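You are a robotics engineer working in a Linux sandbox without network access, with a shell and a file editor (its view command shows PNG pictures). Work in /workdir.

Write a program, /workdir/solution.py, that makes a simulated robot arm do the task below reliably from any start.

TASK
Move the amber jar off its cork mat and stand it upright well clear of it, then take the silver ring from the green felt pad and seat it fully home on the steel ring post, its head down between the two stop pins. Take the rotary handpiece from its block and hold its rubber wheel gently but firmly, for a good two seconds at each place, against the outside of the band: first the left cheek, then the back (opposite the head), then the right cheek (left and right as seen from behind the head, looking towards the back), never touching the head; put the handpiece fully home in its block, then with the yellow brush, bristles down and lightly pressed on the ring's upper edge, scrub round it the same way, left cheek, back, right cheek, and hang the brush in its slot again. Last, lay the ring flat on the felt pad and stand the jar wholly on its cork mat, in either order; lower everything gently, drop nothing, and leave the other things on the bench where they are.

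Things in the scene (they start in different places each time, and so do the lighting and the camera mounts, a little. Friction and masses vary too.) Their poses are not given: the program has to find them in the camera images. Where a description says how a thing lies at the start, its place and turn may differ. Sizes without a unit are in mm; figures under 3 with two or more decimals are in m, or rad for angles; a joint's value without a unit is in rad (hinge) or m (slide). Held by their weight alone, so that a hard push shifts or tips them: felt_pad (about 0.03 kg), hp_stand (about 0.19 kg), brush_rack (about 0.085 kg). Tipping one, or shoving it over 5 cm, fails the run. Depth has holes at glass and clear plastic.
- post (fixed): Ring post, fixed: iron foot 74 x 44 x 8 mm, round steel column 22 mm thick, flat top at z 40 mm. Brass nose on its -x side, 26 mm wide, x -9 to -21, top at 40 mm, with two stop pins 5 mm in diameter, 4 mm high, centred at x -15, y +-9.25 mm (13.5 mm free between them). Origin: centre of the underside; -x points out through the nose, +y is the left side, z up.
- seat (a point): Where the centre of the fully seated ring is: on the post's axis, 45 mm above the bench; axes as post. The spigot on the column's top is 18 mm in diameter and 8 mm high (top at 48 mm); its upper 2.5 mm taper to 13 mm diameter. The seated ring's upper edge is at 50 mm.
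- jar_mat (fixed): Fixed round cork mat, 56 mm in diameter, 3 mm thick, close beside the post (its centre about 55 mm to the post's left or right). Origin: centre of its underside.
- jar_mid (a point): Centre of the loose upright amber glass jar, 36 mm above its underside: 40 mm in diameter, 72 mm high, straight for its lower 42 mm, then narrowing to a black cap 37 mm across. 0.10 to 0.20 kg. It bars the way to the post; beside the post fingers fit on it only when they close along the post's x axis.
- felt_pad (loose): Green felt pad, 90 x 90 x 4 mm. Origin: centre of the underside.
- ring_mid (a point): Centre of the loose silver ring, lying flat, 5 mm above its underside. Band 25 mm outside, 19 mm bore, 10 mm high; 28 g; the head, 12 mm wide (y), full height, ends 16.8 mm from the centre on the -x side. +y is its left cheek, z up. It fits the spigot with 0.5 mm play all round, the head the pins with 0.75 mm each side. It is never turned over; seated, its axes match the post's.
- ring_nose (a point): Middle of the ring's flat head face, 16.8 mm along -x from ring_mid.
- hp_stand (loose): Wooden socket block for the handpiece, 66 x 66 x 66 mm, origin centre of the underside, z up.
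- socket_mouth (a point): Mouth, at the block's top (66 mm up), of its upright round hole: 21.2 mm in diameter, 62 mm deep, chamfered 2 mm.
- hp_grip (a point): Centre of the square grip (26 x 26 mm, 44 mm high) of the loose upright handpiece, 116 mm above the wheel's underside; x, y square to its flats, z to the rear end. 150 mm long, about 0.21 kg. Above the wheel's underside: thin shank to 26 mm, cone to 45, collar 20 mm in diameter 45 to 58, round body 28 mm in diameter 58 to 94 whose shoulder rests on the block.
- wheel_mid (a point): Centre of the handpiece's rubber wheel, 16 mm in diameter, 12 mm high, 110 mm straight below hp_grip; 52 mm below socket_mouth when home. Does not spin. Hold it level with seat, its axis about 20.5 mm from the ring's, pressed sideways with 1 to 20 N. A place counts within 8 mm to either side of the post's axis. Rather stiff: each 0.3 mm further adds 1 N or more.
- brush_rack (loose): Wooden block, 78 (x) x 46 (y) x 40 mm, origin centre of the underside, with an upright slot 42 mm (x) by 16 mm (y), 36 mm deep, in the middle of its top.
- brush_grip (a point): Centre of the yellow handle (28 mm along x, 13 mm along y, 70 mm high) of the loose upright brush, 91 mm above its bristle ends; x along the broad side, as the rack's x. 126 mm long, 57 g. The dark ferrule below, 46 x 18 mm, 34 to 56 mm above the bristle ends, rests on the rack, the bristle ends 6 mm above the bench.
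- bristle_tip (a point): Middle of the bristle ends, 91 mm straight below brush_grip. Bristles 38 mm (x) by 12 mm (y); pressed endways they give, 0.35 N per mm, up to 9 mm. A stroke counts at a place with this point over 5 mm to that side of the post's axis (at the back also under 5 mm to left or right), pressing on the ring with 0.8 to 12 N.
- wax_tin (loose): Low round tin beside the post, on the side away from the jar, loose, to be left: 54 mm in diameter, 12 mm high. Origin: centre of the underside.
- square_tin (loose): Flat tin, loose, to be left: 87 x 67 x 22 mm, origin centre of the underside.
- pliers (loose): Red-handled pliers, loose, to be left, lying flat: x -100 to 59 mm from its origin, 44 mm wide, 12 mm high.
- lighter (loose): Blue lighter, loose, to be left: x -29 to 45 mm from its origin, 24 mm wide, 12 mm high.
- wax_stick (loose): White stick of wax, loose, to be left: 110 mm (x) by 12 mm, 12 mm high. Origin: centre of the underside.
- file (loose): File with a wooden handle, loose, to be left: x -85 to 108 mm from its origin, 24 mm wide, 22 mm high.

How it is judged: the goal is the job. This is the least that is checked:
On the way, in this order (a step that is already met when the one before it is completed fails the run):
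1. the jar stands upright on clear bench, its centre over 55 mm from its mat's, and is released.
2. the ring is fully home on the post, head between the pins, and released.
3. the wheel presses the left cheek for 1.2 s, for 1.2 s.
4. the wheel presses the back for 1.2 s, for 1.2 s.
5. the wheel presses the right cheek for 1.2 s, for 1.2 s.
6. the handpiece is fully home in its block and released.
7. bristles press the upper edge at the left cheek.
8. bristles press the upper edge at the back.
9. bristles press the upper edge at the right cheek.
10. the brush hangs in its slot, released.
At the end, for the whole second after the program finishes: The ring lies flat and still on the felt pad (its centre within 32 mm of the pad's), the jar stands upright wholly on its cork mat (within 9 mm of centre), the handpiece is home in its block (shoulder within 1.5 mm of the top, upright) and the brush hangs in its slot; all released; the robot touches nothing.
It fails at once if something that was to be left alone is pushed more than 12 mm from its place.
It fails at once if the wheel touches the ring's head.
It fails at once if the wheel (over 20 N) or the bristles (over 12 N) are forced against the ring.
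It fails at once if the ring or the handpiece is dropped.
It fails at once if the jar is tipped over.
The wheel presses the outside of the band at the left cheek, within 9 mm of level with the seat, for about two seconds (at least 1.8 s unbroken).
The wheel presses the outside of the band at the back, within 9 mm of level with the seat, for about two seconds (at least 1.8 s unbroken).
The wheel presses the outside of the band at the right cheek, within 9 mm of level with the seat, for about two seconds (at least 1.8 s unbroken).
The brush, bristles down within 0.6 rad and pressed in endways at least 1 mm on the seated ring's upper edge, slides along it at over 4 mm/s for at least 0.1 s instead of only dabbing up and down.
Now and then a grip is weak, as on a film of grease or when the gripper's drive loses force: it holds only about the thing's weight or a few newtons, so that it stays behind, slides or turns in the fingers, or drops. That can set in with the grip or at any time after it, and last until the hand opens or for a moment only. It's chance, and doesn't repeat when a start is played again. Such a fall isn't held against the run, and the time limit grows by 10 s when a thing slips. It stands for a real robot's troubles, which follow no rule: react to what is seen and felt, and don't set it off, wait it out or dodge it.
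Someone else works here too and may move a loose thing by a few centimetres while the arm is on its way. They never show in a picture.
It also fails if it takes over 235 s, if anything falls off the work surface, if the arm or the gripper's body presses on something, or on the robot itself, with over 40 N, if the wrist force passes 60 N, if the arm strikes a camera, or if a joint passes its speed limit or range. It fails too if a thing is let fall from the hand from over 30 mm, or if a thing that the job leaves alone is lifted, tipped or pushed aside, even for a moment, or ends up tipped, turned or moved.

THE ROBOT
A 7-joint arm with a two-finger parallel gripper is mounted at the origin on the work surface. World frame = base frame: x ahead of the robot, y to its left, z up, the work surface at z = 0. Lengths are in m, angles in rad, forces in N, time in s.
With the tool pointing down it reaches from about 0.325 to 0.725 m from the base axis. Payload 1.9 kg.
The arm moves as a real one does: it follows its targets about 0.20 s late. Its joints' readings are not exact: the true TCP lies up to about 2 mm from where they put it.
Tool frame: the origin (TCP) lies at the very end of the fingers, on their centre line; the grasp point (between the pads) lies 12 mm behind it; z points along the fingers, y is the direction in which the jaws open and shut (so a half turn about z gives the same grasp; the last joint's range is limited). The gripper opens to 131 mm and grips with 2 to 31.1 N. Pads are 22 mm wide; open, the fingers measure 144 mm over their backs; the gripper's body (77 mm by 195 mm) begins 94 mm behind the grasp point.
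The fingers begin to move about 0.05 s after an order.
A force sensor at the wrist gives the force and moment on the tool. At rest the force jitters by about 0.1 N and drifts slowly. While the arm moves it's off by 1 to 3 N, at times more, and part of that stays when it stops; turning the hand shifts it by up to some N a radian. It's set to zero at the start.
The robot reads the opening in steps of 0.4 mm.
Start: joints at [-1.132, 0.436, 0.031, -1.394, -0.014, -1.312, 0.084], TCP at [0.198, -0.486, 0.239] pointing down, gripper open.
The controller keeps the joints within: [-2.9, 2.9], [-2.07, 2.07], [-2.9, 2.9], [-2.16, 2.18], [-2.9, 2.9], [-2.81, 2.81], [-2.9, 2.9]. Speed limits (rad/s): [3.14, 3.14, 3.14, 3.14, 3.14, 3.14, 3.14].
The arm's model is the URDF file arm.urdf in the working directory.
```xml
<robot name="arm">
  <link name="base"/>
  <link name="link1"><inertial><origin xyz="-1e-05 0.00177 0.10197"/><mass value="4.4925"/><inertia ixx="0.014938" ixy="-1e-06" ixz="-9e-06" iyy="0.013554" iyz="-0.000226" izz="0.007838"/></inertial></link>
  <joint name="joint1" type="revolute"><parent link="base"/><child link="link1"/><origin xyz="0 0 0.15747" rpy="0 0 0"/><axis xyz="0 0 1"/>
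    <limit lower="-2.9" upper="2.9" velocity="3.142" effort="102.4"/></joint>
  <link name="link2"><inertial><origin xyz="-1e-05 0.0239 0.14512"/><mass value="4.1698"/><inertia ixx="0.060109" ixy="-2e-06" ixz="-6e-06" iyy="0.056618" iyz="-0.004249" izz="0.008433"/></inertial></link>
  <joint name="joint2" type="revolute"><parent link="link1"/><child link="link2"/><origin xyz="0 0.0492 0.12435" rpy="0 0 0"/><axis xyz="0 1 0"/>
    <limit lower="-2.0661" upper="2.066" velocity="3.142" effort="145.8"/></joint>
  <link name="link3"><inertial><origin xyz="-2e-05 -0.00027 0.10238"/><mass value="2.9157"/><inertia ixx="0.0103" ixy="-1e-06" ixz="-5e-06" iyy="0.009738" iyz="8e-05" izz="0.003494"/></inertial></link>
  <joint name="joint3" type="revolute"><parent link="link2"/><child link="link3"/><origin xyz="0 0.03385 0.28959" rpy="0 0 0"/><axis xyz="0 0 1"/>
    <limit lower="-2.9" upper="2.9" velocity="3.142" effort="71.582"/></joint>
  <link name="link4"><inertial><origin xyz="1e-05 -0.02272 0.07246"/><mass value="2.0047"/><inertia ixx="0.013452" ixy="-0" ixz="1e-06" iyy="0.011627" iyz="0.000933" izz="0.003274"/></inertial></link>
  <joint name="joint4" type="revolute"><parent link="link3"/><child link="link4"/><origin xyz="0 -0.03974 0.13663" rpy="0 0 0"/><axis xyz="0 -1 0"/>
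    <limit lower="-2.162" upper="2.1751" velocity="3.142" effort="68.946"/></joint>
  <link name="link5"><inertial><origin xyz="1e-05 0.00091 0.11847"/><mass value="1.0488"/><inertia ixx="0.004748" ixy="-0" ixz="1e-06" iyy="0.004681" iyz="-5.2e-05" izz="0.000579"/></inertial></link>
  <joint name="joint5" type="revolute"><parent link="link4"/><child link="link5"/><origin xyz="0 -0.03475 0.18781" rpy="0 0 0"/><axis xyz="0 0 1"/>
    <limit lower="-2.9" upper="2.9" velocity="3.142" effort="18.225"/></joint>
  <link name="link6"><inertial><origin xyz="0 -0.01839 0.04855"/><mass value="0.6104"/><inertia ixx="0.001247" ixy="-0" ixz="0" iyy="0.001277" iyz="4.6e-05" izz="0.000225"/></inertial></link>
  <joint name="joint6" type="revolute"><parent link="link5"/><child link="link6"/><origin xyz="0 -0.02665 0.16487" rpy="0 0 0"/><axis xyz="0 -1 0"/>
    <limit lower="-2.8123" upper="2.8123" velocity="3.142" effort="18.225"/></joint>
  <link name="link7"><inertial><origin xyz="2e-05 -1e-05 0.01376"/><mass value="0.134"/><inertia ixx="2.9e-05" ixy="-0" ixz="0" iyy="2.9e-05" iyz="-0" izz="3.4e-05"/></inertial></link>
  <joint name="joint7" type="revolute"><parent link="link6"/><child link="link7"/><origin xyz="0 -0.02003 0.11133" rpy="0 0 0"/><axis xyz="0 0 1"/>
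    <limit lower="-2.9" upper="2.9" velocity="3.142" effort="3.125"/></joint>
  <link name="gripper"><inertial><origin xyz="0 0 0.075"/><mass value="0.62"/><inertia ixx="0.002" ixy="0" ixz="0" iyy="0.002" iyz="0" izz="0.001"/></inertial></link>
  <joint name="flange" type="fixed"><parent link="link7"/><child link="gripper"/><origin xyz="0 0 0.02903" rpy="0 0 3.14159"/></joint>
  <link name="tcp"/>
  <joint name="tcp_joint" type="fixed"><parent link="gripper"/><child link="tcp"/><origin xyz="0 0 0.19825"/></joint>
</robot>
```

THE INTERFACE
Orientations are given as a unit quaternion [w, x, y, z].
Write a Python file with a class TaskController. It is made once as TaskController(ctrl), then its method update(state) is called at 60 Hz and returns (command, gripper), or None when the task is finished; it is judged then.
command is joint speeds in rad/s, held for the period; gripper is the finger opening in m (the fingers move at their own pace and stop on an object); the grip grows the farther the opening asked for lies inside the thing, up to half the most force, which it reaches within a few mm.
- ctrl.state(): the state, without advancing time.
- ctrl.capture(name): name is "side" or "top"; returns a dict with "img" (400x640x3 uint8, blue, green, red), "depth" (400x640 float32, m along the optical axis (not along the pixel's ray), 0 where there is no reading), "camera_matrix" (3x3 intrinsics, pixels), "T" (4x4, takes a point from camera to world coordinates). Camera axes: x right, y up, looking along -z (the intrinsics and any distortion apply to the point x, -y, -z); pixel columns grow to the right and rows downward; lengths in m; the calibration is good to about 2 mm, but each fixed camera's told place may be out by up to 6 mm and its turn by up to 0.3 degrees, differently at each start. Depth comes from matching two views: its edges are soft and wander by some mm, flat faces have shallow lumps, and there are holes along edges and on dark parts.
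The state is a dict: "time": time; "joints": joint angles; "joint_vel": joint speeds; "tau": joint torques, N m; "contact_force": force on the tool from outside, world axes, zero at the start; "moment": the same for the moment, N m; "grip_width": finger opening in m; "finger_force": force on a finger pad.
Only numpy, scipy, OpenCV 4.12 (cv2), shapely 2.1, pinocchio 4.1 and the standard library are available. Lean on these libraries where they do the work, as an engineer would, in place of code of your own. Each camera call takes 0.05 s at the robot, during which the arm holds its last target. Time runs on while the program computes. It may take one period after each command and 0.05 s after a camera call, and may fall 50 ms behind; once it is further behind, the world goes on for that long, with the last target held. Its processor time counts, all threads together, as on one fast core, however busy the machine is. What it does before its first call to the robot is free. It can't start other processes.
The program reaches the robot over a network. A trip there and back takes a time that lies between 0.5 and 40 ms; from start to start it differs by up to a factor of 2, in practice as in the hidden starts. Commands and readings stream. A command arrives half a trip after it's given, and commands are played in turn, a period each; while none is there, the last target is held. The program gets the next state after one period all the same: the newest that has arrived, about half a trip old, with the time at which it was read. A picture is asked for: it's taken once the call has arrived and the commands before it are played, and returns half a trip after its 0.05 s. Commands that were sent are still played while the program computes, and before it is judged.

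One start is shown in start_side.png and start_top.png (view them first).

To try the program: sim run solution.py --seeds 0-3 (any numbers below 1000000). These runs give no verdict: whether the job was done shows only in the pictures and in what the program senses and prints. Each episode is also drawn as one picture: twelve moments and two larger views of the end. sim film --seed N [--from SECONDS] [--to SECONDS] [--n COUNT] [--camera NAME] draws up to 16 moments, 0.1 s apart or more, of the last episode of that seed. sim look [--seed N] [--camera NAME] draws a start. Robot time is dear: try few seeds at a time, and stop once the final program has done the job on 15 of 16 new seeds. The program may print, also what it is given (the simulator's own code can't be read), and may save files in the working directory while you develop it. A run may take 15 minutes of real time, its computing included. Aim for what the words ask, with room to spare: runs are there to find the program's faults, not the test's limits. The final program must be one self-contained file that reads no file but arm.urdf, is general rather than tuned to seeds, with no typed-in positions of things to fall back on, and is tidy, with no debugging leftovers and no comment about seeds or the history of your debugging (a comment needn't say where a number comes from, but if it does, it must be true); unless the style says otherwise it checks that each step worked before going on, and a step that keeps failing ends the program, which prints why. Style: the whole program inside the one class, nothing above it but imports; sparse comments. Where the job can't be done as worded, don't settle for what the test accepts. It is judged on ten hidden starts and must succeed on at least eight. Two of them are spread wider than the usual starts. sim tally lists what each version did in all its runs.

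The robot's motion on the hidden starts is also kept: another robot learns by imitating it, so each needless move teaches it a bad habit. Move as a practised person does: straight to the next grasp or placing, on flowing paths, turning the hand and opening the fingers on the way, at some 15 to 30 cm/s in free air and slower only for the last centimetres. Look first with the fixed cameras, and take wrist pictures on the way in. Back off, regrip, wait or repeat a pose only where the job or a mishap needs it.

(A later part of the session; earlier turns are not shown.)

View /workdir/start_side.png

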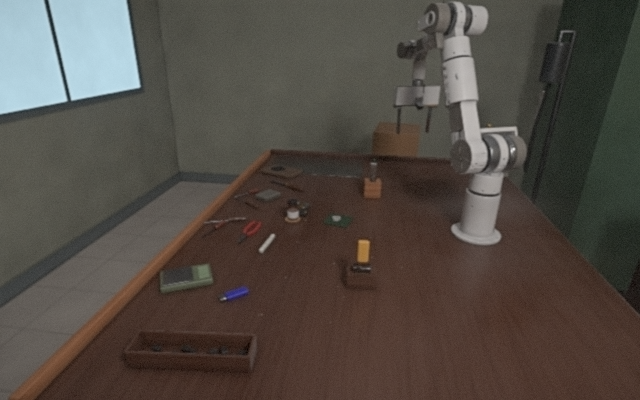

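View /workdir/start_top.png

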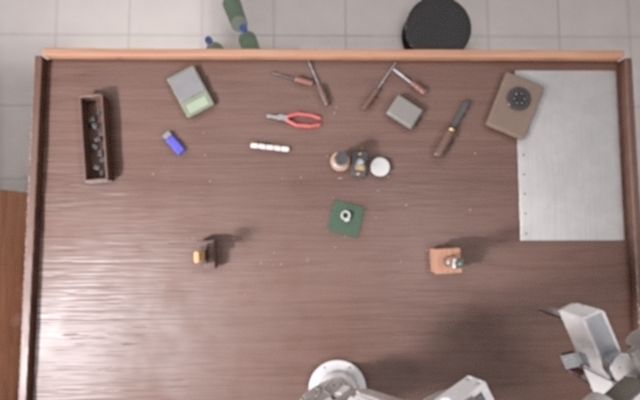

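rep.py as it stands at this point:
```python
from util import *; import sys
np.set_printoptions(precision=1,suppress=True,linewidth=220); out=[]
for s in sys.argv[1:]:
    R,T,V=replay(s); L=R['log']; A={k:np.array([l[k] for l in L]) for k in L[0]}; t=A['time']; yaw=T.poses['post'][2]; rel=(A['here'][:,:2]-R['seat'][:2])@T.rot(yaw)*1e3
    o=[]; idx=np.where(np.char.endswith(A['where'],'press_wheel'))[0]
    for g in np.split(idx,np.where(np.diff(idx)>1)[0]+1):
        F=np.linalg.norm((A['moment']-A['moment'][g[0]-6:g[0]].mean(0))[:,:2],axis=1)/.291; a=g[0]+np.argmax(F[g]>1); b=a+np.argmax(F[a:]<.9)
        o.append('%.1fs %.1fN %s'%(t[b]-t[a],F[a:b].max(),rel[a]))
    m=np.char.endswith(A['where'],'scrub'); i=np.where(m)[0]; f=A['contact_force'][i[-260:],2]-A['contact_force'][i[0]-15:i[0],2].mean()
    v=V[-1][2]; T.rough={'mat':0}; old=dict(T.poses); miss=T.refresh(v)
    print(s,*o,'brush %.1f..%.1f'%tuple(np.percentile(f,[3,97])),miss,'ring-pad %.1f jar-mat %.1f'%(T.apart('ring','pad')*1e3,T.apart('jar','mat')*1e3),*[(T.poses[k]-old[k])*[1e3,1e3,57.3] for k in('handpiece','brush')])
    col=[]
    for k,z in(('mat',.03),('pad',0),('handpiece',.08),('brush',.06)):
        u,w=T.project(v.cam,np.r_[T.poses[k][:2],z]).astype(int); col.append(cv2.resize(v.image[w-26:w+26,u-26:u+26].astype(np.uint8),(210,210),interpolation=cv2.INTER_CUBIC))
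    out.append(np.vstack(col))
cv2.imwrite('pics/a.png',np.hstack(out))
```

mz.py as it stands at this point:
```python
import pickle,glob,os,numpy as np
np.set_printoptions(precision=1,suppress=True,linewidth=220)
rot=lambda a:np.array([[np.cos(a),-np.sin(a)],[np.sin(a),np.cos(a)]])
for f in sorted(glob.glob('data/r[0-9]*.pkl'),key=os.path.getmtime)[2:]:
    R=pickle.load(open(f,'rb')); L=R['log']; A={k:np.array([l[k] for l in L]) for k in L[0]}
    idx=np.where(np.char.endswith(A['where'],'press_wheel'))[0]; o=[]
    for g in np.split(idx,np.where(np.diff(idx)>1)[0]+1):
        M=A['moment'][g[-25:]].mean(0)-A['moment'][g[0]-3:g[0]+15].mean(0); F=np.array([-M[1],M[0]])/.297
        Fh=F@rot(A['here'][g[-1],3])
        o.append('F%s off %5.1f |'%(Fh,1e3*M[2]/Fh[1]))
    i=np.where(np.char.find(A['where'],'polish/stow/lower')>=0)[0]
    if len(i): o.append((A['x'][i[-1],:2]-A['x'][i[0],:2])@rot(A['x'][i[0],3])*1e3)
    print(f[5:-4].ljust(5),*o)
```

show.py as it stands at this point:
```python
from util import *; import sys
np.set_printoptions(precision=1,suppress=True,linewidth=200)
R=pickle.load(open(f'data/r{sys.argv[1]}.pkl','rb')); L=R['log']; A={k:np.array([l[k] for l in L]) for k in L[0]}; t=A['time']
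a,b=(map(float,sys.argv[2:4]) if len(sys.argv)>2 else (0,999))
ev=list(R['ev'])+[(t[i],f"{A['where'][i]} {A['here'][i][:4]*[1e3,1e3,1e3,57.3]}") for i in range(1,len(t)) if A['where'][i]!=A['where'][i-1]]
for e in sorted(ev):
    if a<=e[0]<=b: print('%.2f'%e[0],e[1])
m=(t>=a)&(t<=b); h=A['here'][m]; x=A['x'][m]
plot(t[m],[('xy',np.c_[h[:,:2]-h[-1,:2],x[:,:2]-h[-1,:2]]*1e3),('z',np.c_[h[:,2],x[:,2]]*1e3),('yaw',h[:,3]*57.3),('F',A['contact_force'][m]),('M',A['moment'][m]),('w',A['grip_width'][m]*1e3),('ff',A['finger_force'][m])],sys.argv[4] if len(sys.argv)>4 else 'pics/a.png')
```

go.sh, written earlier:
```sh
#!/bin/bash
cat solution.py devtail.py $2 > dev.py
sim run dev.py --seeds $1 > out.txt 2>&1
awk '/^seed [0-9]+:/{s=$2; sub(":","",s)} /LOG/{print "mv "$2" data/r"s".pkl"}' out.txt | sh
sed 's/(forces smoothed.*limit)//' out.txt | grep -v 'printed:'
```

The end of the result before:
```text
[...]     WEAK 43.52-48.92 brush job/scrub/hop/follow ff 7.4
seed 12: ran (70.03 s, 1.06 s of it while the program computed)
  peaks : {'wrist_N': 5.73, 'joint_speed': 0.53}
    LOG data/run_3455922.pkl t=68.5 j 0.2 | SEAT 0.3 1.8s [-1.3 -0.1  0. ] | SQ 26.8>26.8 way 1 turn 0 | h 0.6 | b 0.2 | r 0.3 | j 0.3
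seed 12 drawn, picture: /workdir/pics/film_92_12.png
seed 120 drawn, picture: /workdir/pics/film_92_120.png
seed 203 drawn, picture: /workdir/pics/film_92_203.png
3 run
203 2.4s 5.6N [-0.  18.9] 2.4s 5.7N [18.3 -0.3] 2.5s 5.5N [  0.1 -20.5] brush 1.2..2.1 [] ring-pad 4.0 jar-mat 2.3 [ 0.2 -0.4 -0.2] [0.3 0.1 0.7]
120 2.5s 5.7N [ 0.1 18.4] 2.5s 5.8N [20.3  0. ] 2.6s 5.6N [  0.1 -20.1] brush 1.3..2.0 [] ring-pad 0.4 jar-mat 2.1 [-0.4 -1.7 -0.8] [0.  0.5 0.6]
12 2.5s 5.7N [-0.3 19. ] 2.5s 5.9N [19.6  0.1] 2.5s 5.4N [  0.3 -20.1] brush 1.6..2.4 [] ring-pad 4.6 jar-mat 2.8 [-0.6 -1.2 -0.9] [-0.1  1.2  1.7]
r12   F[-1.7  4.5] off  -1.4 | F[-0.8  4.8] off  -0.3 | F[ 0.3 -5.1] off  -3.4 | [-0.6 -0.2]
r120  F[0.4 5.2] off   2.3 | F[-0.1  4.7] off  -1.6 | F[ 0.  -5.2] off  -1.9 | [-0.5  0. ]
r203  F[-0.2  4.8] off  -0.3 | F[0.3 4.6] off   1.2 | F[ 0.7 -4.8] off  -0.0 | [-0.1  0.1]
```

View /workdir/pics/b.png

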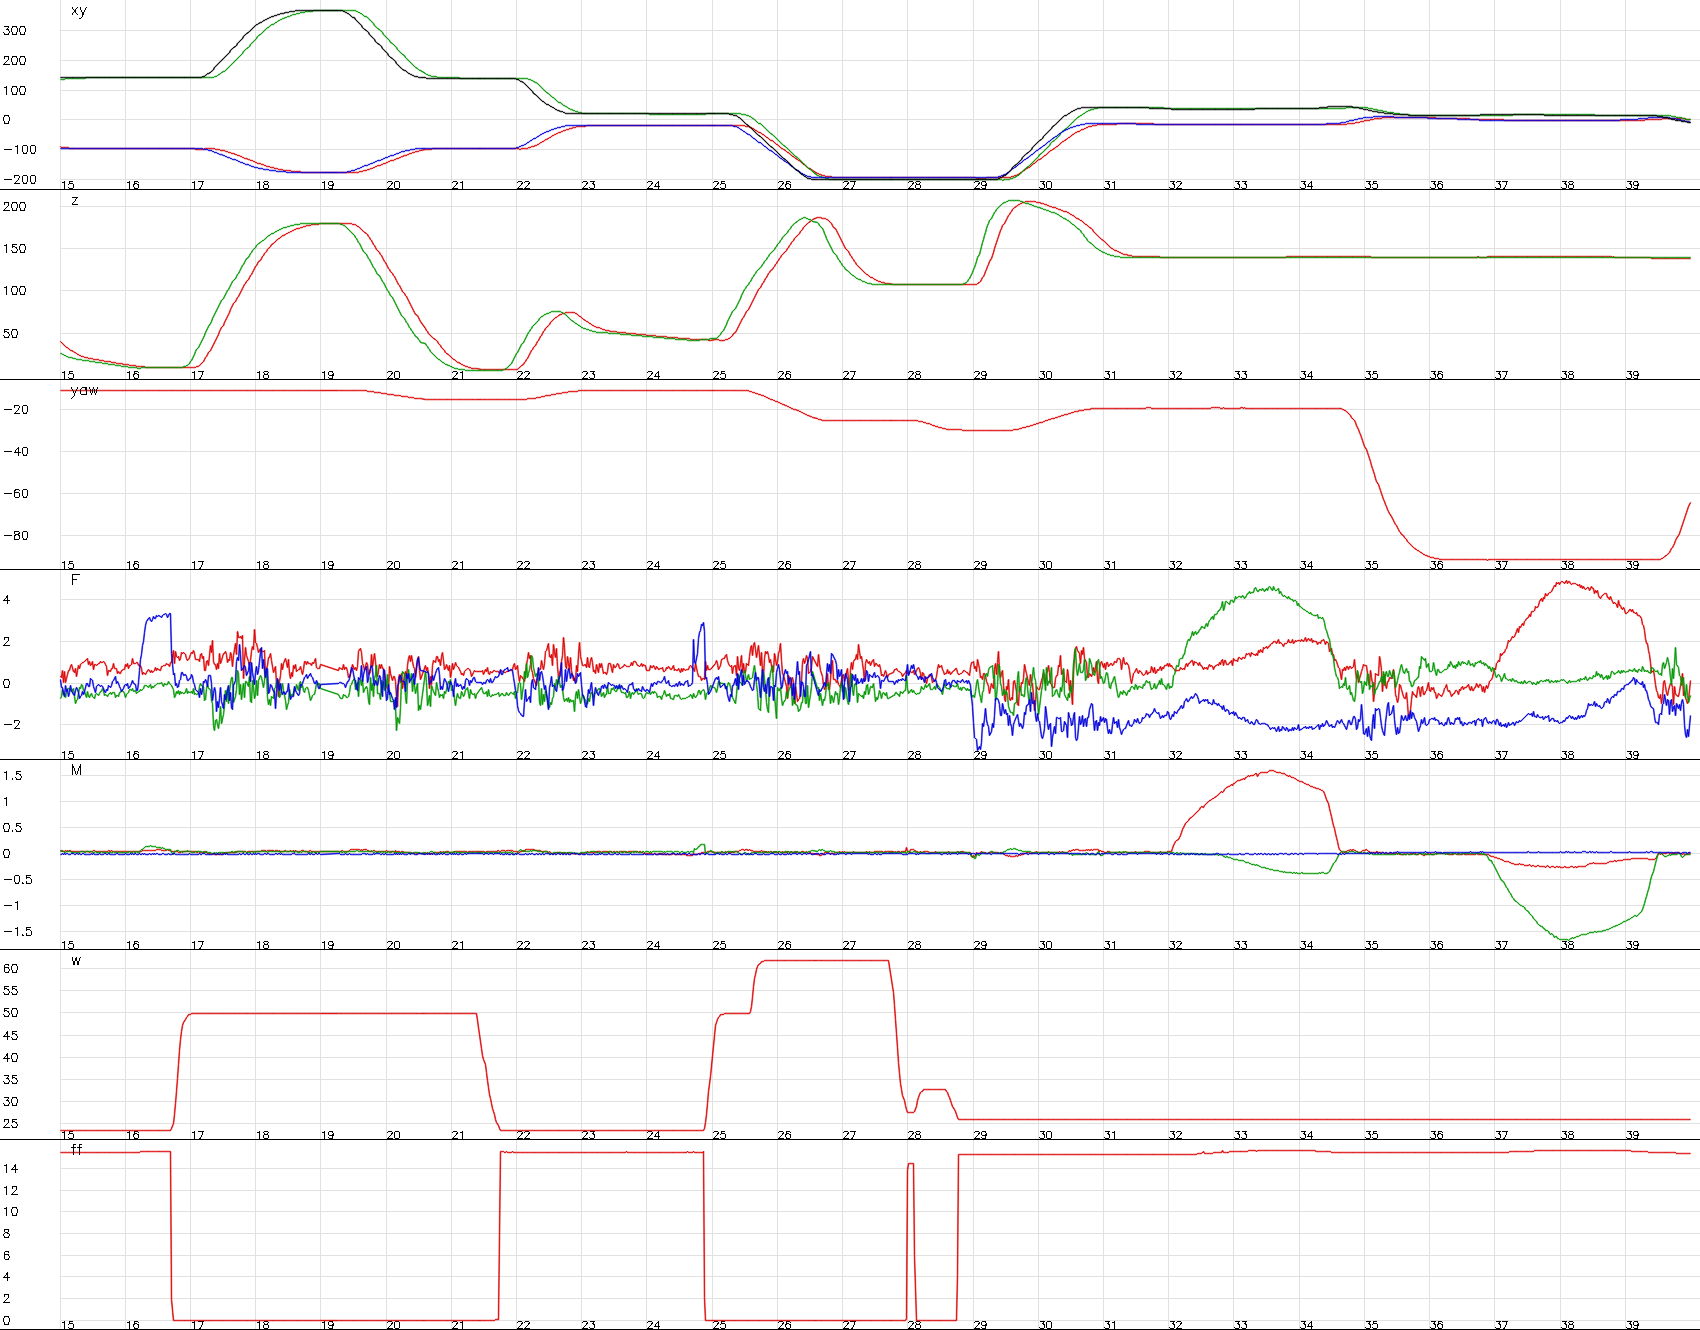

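```bash
cd /workdir && md5sum solution.py; for s in 204-207 208-211; do sim run solution.py --seeds $s | sed 's/(forces smoothed.*limit)//'; done
```

```text
ea20b0d6ede2668ac493d9edde0928f6  solution.py
seed 204: ran (73.17 s, 0.89 s of it while the program computed)
  peaks : {'wrist_N': 5.94, 'joint_speed': 0.54}
  printed:
    seat_ring at 11.7 s: the grip on the ring gave way
seed 205: ran (69.23 s, 0.84 s of it while the program computed)
  peaks : {'wrist_N': 6.14, 'joint_speed': 0.54}
seed 206: ran (66.78 s, 0.84 s of it while the program computed)
  peaks : {'wrist_N': 5.85, 'joint_speed': 0.55}
seed 207: ran (79.37 s, 0.85 s of it while the program computed)
  peaks : {'wrist_N': 5.98, 'joint_speed': 0.54}
  printed:
    scrub at 45.6 s: the grip on the brush gave way
seed 204 drawn, picture: /workdir/pics/film_96_204.png
seed 205 drawn, picture: /workdir/pics/film_96_205.png
seed 206 drawn, picture: /workdir/pics/film_96_206.png
seed 207 drawn, picture: /workdir/pics/film_96_207.png
4 run
seed 208: ran (95.99 s, 0.92 s of it while the program computed)
  peaks : {'wrist_N': 5.68, 'joint_speed': 0.54}
  printed:
    polish at 34.9 s: the handpiece missed its block
    scrub at 70.5 s: the grip on the brush gave way
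seed 209: ran (70.69 s, 0.78 s of it while the program computed)
  peaks : {'wrist_N': 5.94, 'joint_speed': 0.54}
seed 210: ran (67.18 s, 0.97 s of it while the program computed)
  peaks : {'wrist_N': 5.73, 'joint_speed': 0.55}
seed 211: ran (69.41 s, 0.84 s of it while the program computed)
  peaks : {'wrist_N': 5.73, 'joint_speed': 0.54}
  printed:
    seat_ring at 11.2 s: the grip on the ring gave way
    seat_ring at 12.3 s: the grip on the ring gave way
seed 208 drawn, picture: /workdir/pics/film_100_208.png
seed 209 drawn, picture: /workdir/pics/film_100_209.png
seed 210 drawn, picture: /workdir/pics/film_100_210.png
seed 211 drawn, picture: /workdir/pics/film_100_211.png
4 run
```

```bash
cd /workdir && sim film --seed 208 --from 32 --to 44 --n 16 --camera side; sim film --seed 208 --from 16 --to 32 --n 16 --camera side; ls -t pics | head -3
```

```text
picture: /workdir/pics/part_0_208.png
picture: /workdir/pics/part_1_208.png
part_1_208.png
part_0_208.png
film_100_211.png
```

View /workdir/pics/part_0_208.png

```bash
cd /workdir && ./go.sh 208 audit.py; python3 rep.py 208;python3 mz.py | tail -1; python3 show.py 208 15 44 pics/b.png
```

View /workdir/pics/b.png

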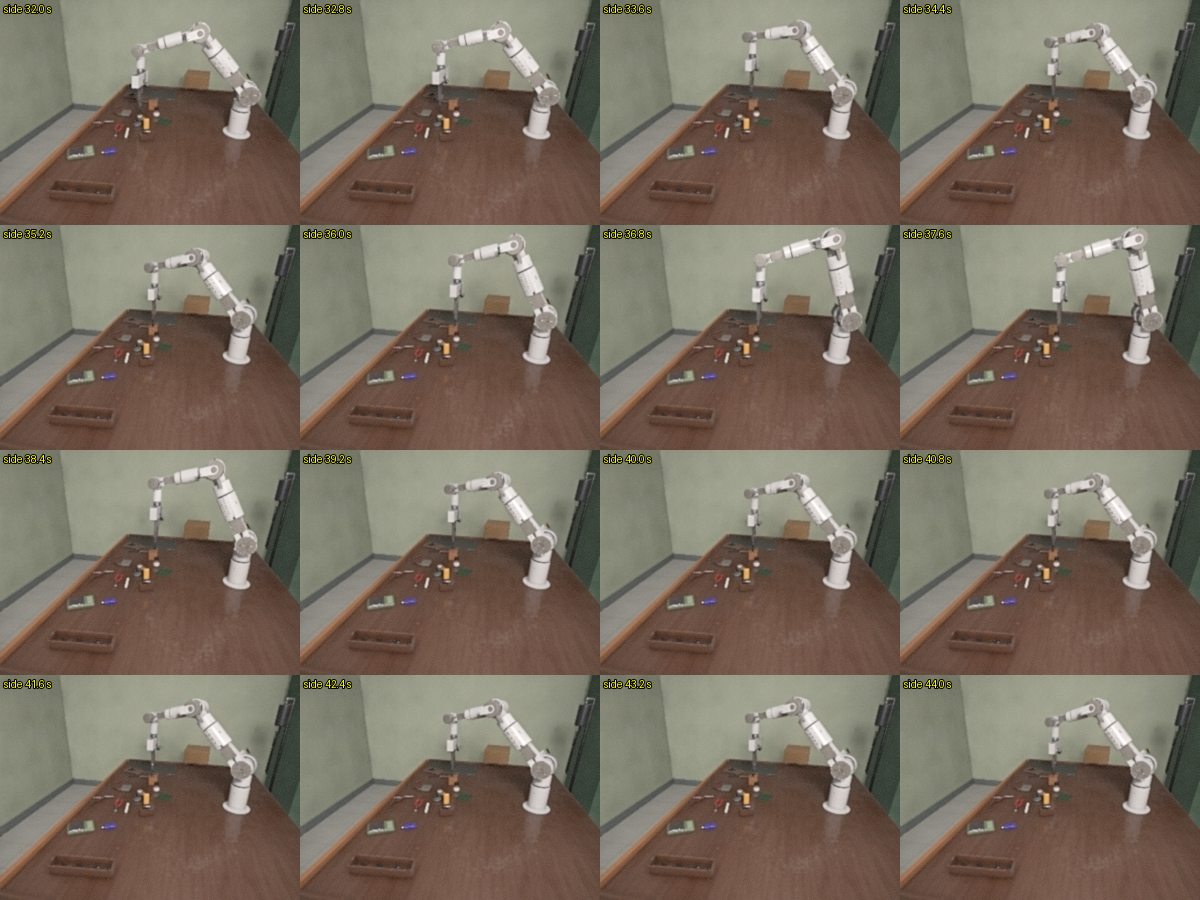

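```text
seed 208: ran (80.54 s, 1.0 s of it while the program computed)
  peaks : {'wrist_N': 5.44, 'joint_speed': 0.54}
    scrub at 44.4 s: the grip on the brush gave way
    LOG data/run_3442557.pkl t=79.0 j 0.1 | SEAT 0.4 1.5s [ 0.1 -0.9  0. ] | h 0.4 | b -3.4 | b -0.2 | r 0.3 | j 0.2
    WEAK 44.40-44.43 brush job/scrub ff 6.2
seed 208 drawn, picture: /workdir/pics/film_101_208.png
1 run
208 2.5s 5.7N [ 0.  19.4] 2.5s 5.7N [21.4 -0.1] 2.6s 5.6N [  0.1 -19.9] brush 1.4..2.2 [] ring-pad 1.2 jar-mat 2.2 [-0.3  1.  -0. ] [0.6 1.5 0.5]
r208  F[0.2 5.1] off   1.8 | F[0.4 4.2] off   0.6 | F[ 0.1 -5.1] off  -0.3 | [-0.3  0. ]
16.63 job/polish/pick/wait [ 581.6 -275.4  111.3   -5. ]
16.78 job/polish/pick/close [ 581.6 -275.5  108.3   -5. ]
16.78 mark 5 [ 5.805e+02 -2.759e+02  1.000e+00  4.000e-01  8.000e-01] 0.03s
17.17 job/polish/hop/follow [ 581.6 -275.9  107.2   -5. ]
19.55 job/polish/press_wheel/wait [629.8   4.6 144.5  -7.1]
19.65 job/polish/press_wheel [629.9   4.7 142.2  -7.1]
22.48 job/polish/follow [629.4  -0.4 139.8  -7.1]
24.23 job/polish/press_wheel/wait [654.9 -20.7 139.  -78.4]
24.33 job/polish/press_wheel [655.  -20.2 139.6 -79.2]
27.02 job/polish/follow [651.2 -19.2 139.9 -79.8]
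28.72 job/polish/press_wheel/wait [629.7 -45.6 138.3  -8.7]
28.82 job/polish/press_wheel [630.1 -44.8 139.1  -7.8]
31.67 job/polish/follow [631.8 -37.6 140.1  -7.1]
31.87 job/polish/stow/hop/follow [632.  -37.9 140.1  -7. ]
33.78 job/polish/stow/lower/lower [ 581.9 -274.4  176.8   -5. ]
36.07 job/polish/stow/release [ 581.5 -275.7  107.4   -5. ]
36.22 job/scrub/pick/hop/follow [ 581.8 -276.2  106.8   -5. ]
39.68 job/scrub/pick/wait [542.5 204.   78.6  19.2]
39.83 job/scrub/pick/close [542.5 204.1  75.5  19.2]
39.83 mark 6 [540.9 205.7   1.6  -1.6   0.8] 0.03s
40.22 job/scrub/hop/follow [542.5 203.9  74.2  19.3]
42.22 job/scrub [630.1  -6.7 138.2   1.6]
```

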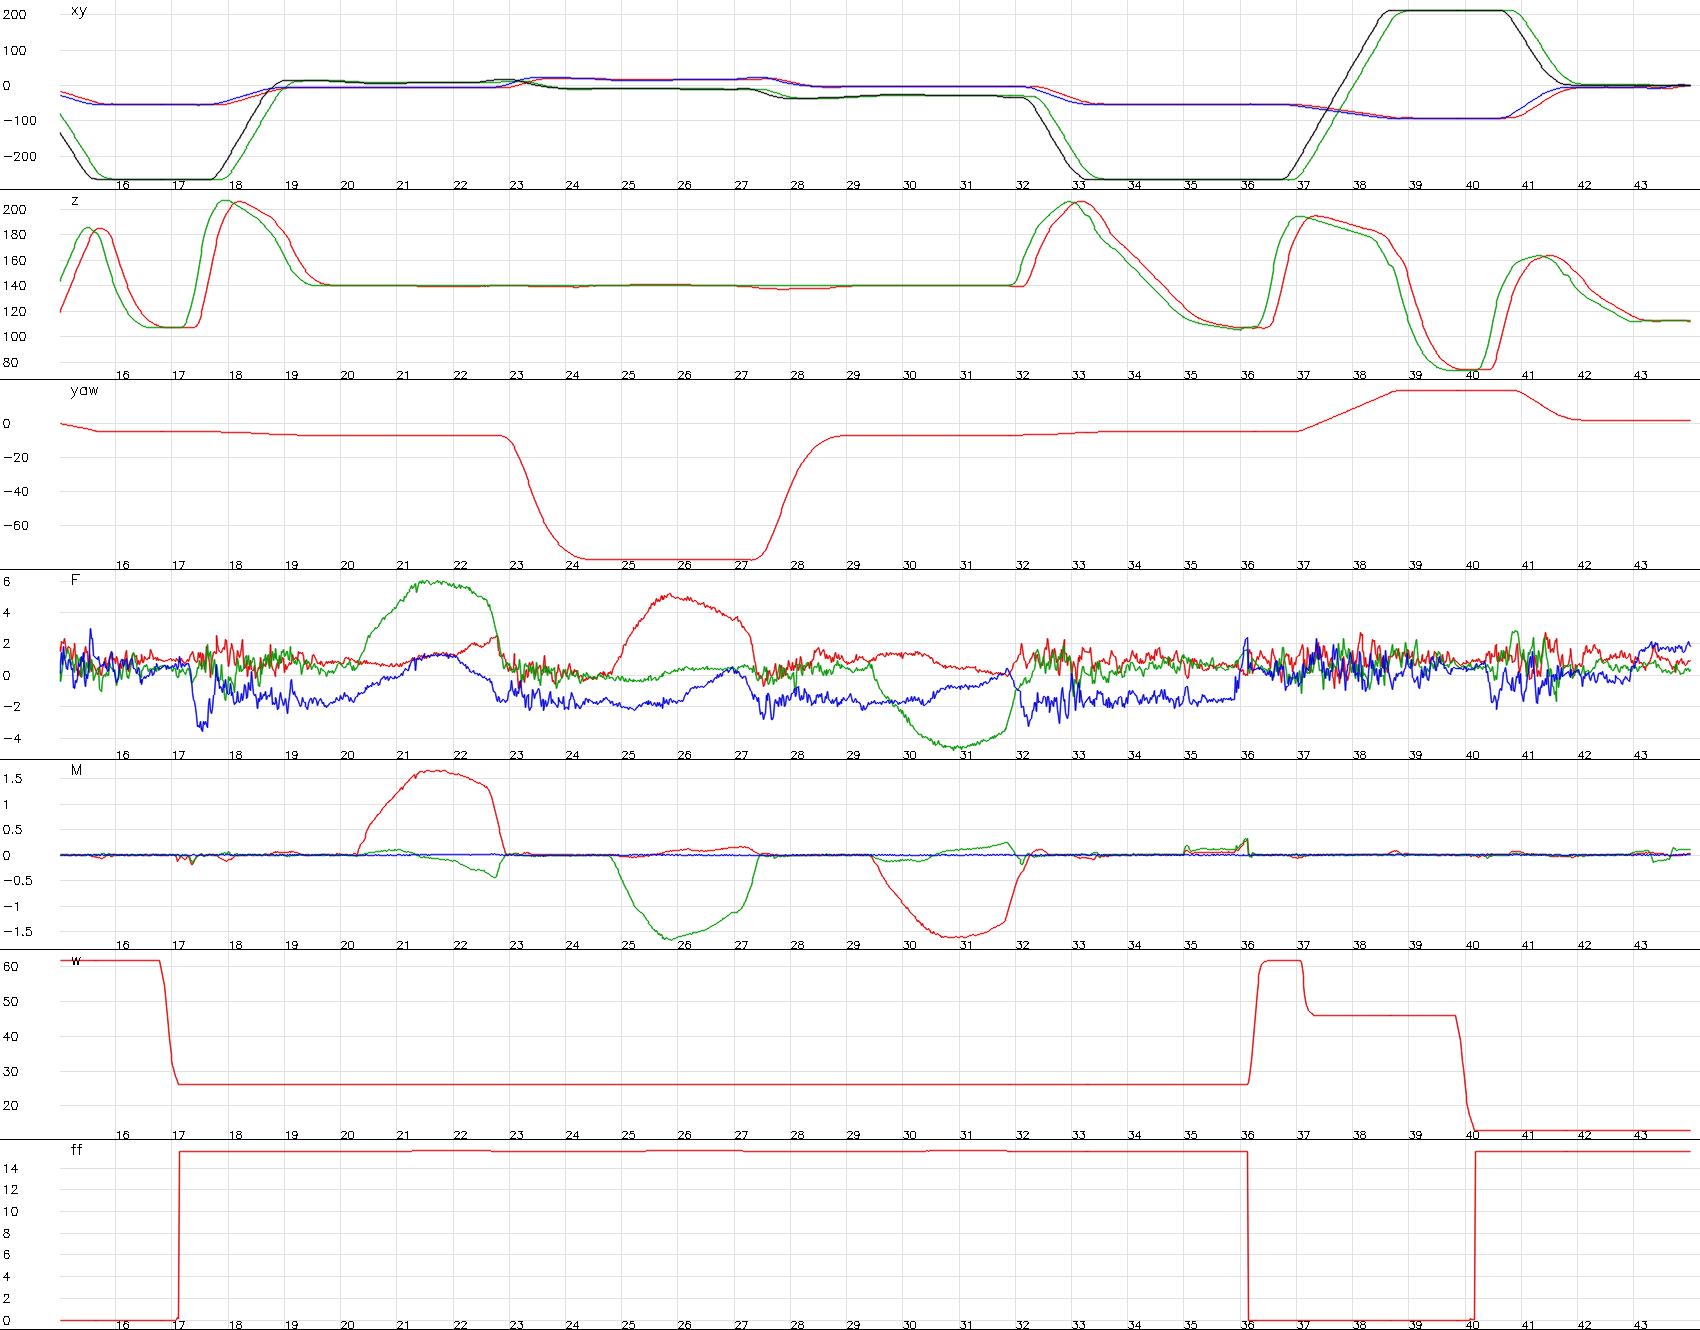

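```bash
cd /workdir && md5sum solution.py; for s in 212-215 216-219; do sim run solution.py --seeds $s | sed 's/(forces smoothed.*limit)//'; done; sim tally | tail -6
```

```text
ea20b0d6ede2668ac493d9edde0928f6  solution.py
seed 212: ran (71.59 s, 0.93 s of it while the program computed)
  peaks : {'wrist_N': 5.68, 'joint_speed': 0.55}
seed 213: ran (69.72 s, 0.86 s of it while the program computed)
  peaks : {'wrist_N': 5.84, 'joint_speed': 0.54}
seed 214: ran (66.0 s, 0.84 s of it while the program computed)
  peaks : {'wrist_N': 5.74, 'joint_speed': 0.55}
seed 215: ran (66.87 s, 0.89 s of it while the program computed)
  peaks : {'wrist_N': 5.64, 'joint_speed': 0.55}
seed 212 drawn, picture: /workdir/pics/film_105_212.png
seed 213 drawn, picture: /workdir/pics/film_105_213.png
seed 214 drawn, picture: /workdir/pics/film_105_214.png
seed 215 drawn, picture: /workdir/pics/film_105_215.png
4 run
seed 216: ran (67.48 s, 0.92 s of it while the program computed)
  peaks : {'wrist_N': 5.68, 'joint_speed': 0.55}
  printed:
    park_jar at 6.8 s: the grip on the jar gave way
seed 217: ran (65.79 s, 0.82 s of it while the program computed)
  peaks : {'wrist_N': 5.68, 'joint_speed': 0.54}
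seed 218: ran (68.38 s, 0.81 s of it while the program computed)
  peaks : {'wrist_N': 5.65, 'joint_speed': 0.55}
seed 219: ran (70.34 s, 0.89 s of it while the program computed)
  peaks : {'wrist_N': 5.73, 'joint_speed': 0.54}
  printed:
    park_jar at 6.2 s: the grip on the jar gave way
    return_ring at 59.1 s: the grip on the ring gave way
seed 216 drawn, picture: /workdir/pics/film_109_216.png
seed 217 drawn, picture: /workdir/pics/film_109_217.png
seed 218 drawn, picture: /workdir/pics/film_109_218.png
seed 219 drawn, picture: /workdir/pics/film_109_219.png
4 run
version 14, cap.py: 30 runs, on seeds 100-129; peak wrist force 0 N, highest fall 0 mm, largest shift of a thing to be left alone 0 mm
version 15, dev.py: 4 runs, on seeds 105,113,120-121; peak wrist force 6 N, highest fall 0 mm, largest shift of a thing to be left alone 0 mm
version 16, solution.py: 4 runs, on seeds 200-203; peak wrist force 13 N, highest fall 0 mm, largest shift of a thing to be left alone 0 mm
version 17, dev.py: 1 runs, on seeds 203; peak wrist force 6 N, highest fall 0 mm, largest shift of a thing to be left alone 0 mm
version 18, dev.py: 4 runs, on seeds 12,120,203,208; peak wrist force 6 N, highest fall 0 mm, largest shift of a thing to be left alone 0 mm
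version 19, solution.py as it stands: 16 runs, on seeds 204-219; peak wrist force 6 N, highest fall 1 mm, largest shift of a thing to be left alone 0 mm
```

```bash
cd /workdir && python3 -c "
import cv2,numpy as np
F=[(n,s) for n,a in ((96,204),(100,208),(105,212),(109,216)) for s in range(a,a+4)]
T=[]
for n,s in F:
    im=cv2.imread(f'pics/film_{n}_{s}.png'); c=cv2.resize(im[835:1005,820:1010],(494,442),interpolation=cv2.INTER_CUBIC); cv2.putText(c,str(s),(5,22),0,.7,(0,255,255),2); T.append(c)
for k,o in enumerate('ab'): cv2.imwrite(f'pics/{o}.png',np.vstack([np.hstack(T[8*k:8*k+4]),np.hstack(T[8*k+4:8*k+8])]))"; python3 -m pyflakes solution.py 2>&1 | head; grep -n "print\|open(\|seed" solution.py; wc -l solution.py
```

View /workdir/pics/a.png

View /workdir/pics/b.png

```text
74:            print(f"Stopped: {why}")
97:                    print(f"{step.__name__} at {self.state['time']:.1f} s: {why}")
904 solution.py
```

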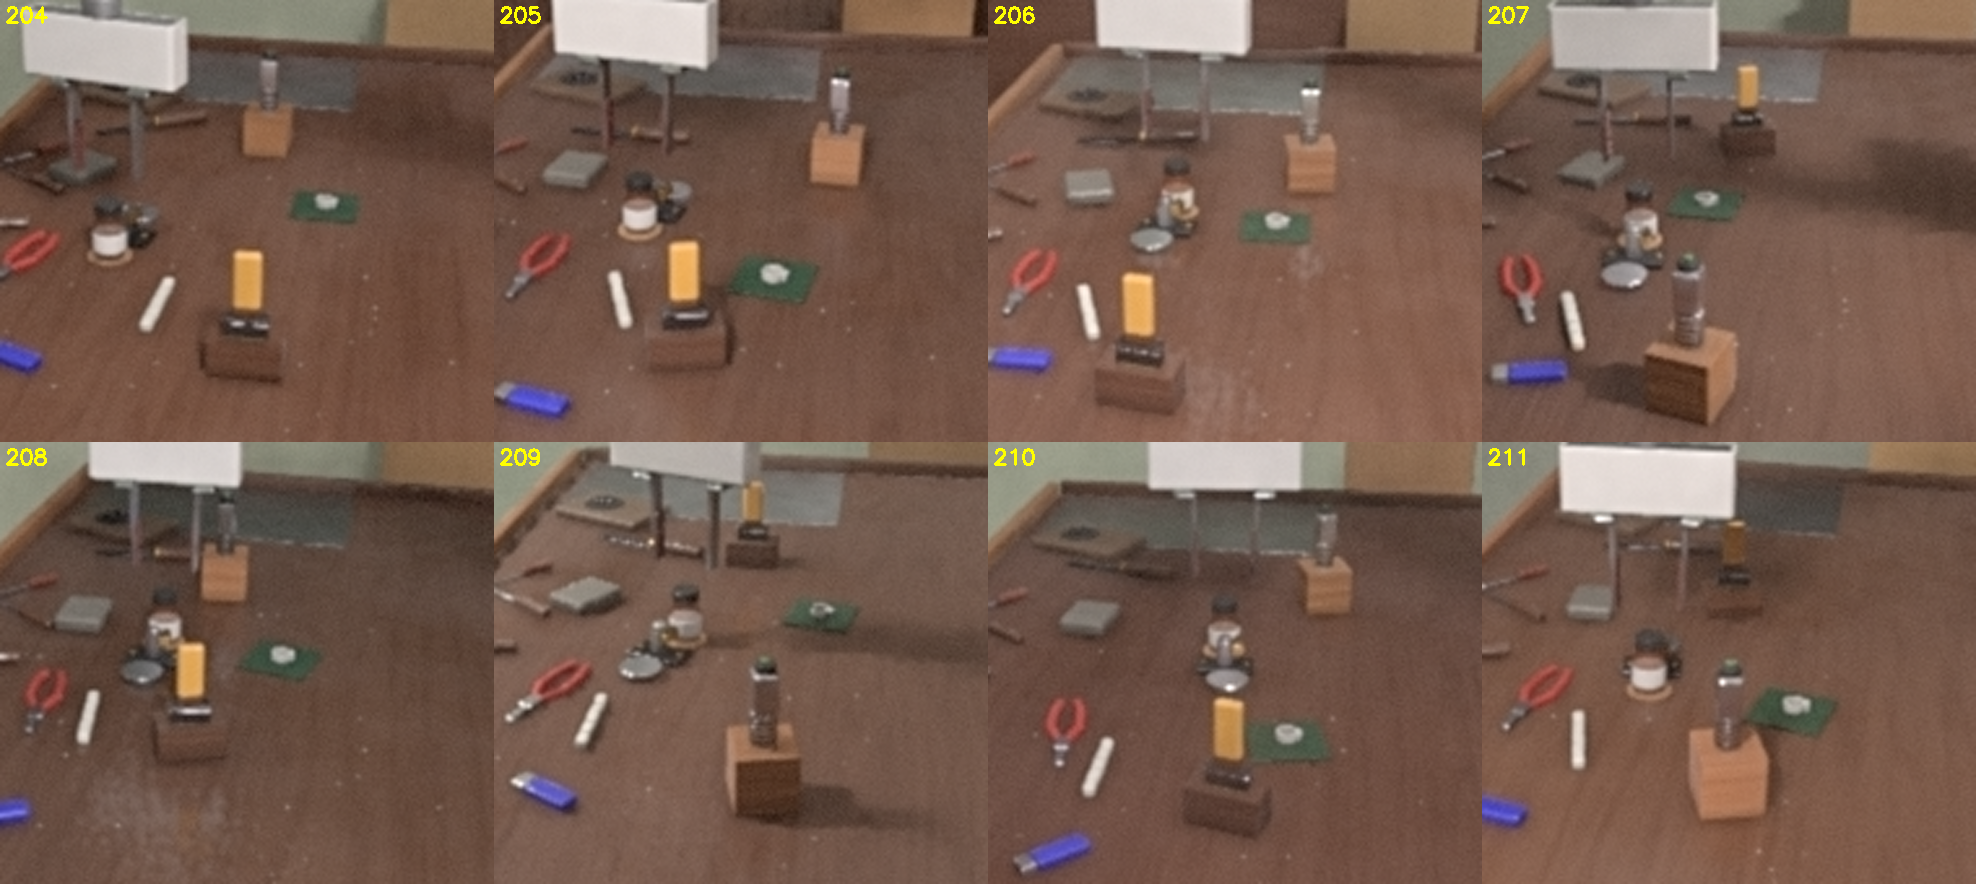

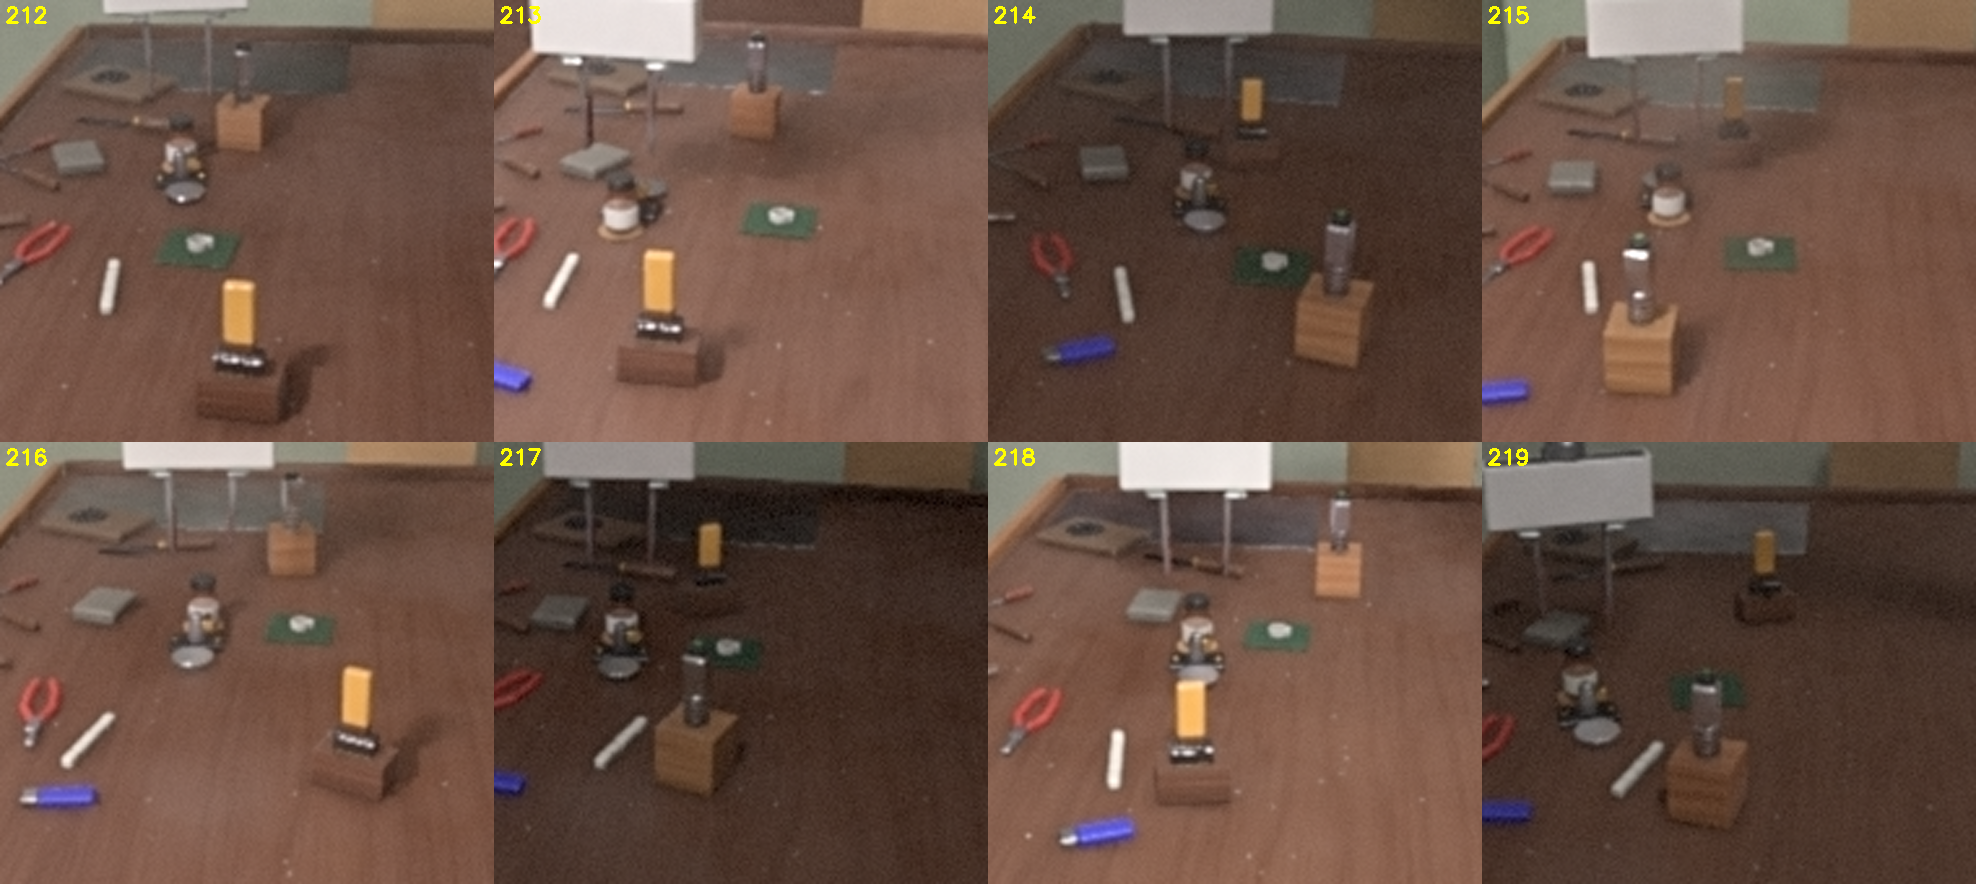

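View /workdir/pics/film_109_219.png

```bash
cd /workdir && sim film --seed 219 --from 62 --to 70 --n 4 --camera top
```

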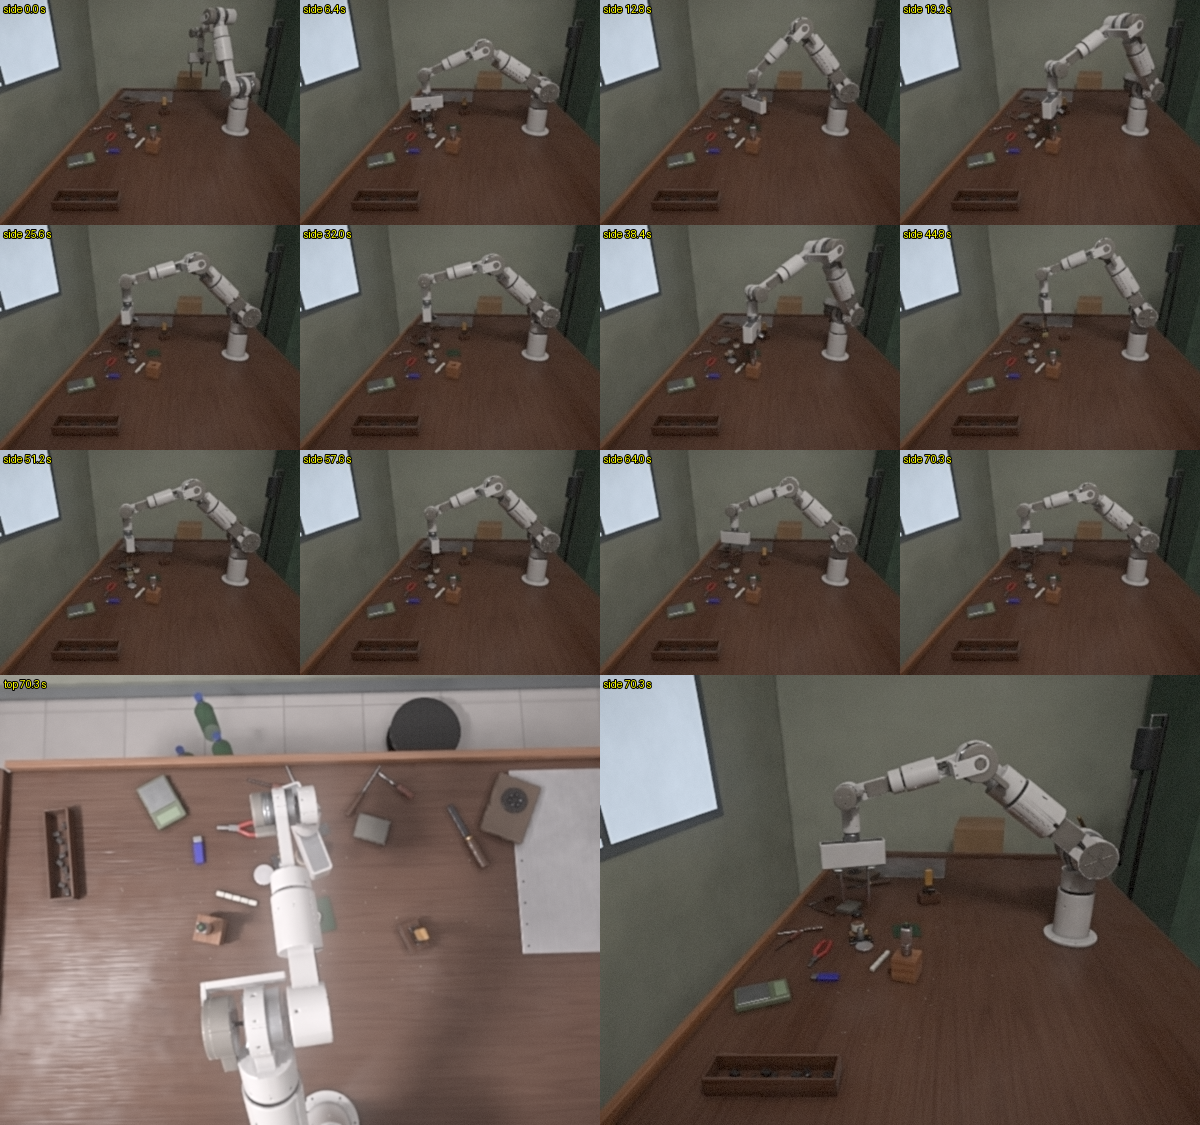

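```text
picture: /workdir/pics/part_2_219.png
```

View /workdir/pics/part_2_219.png

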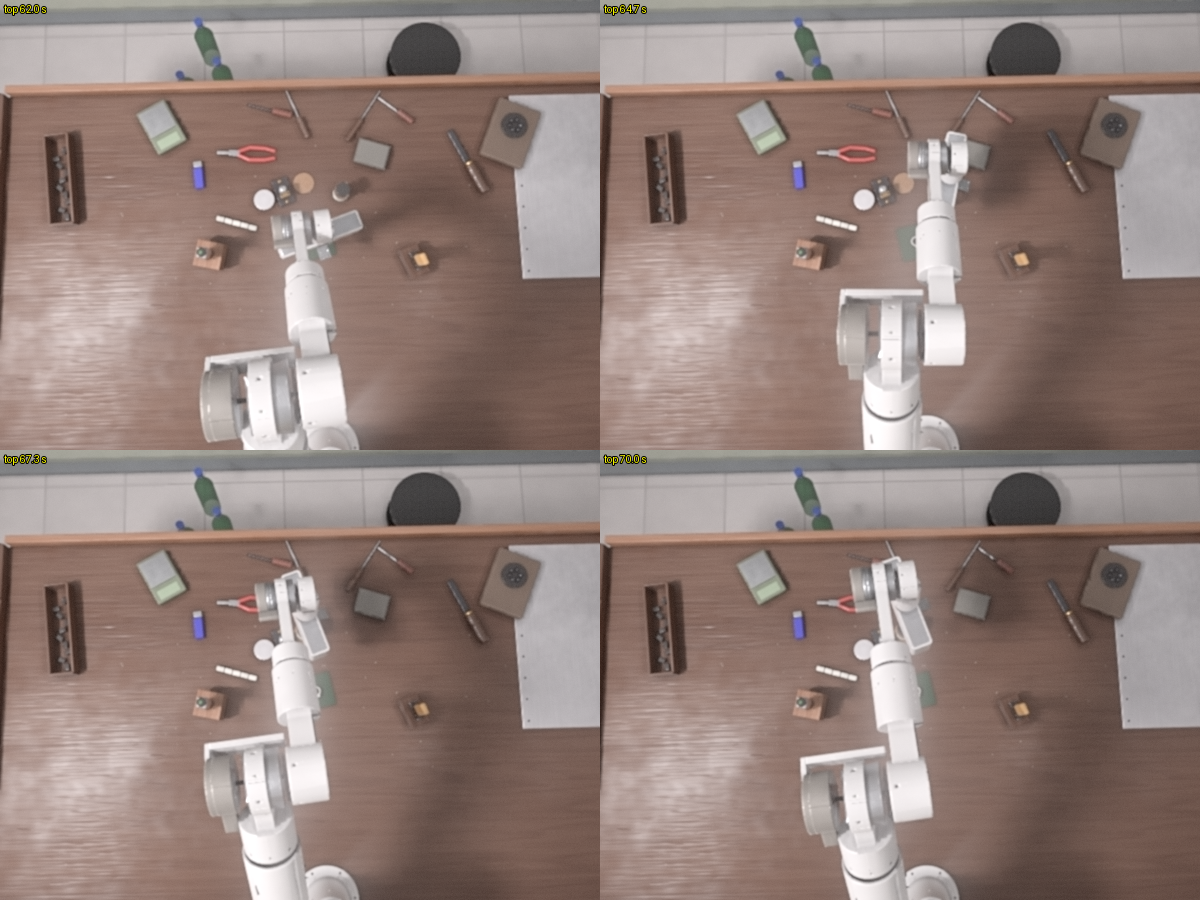

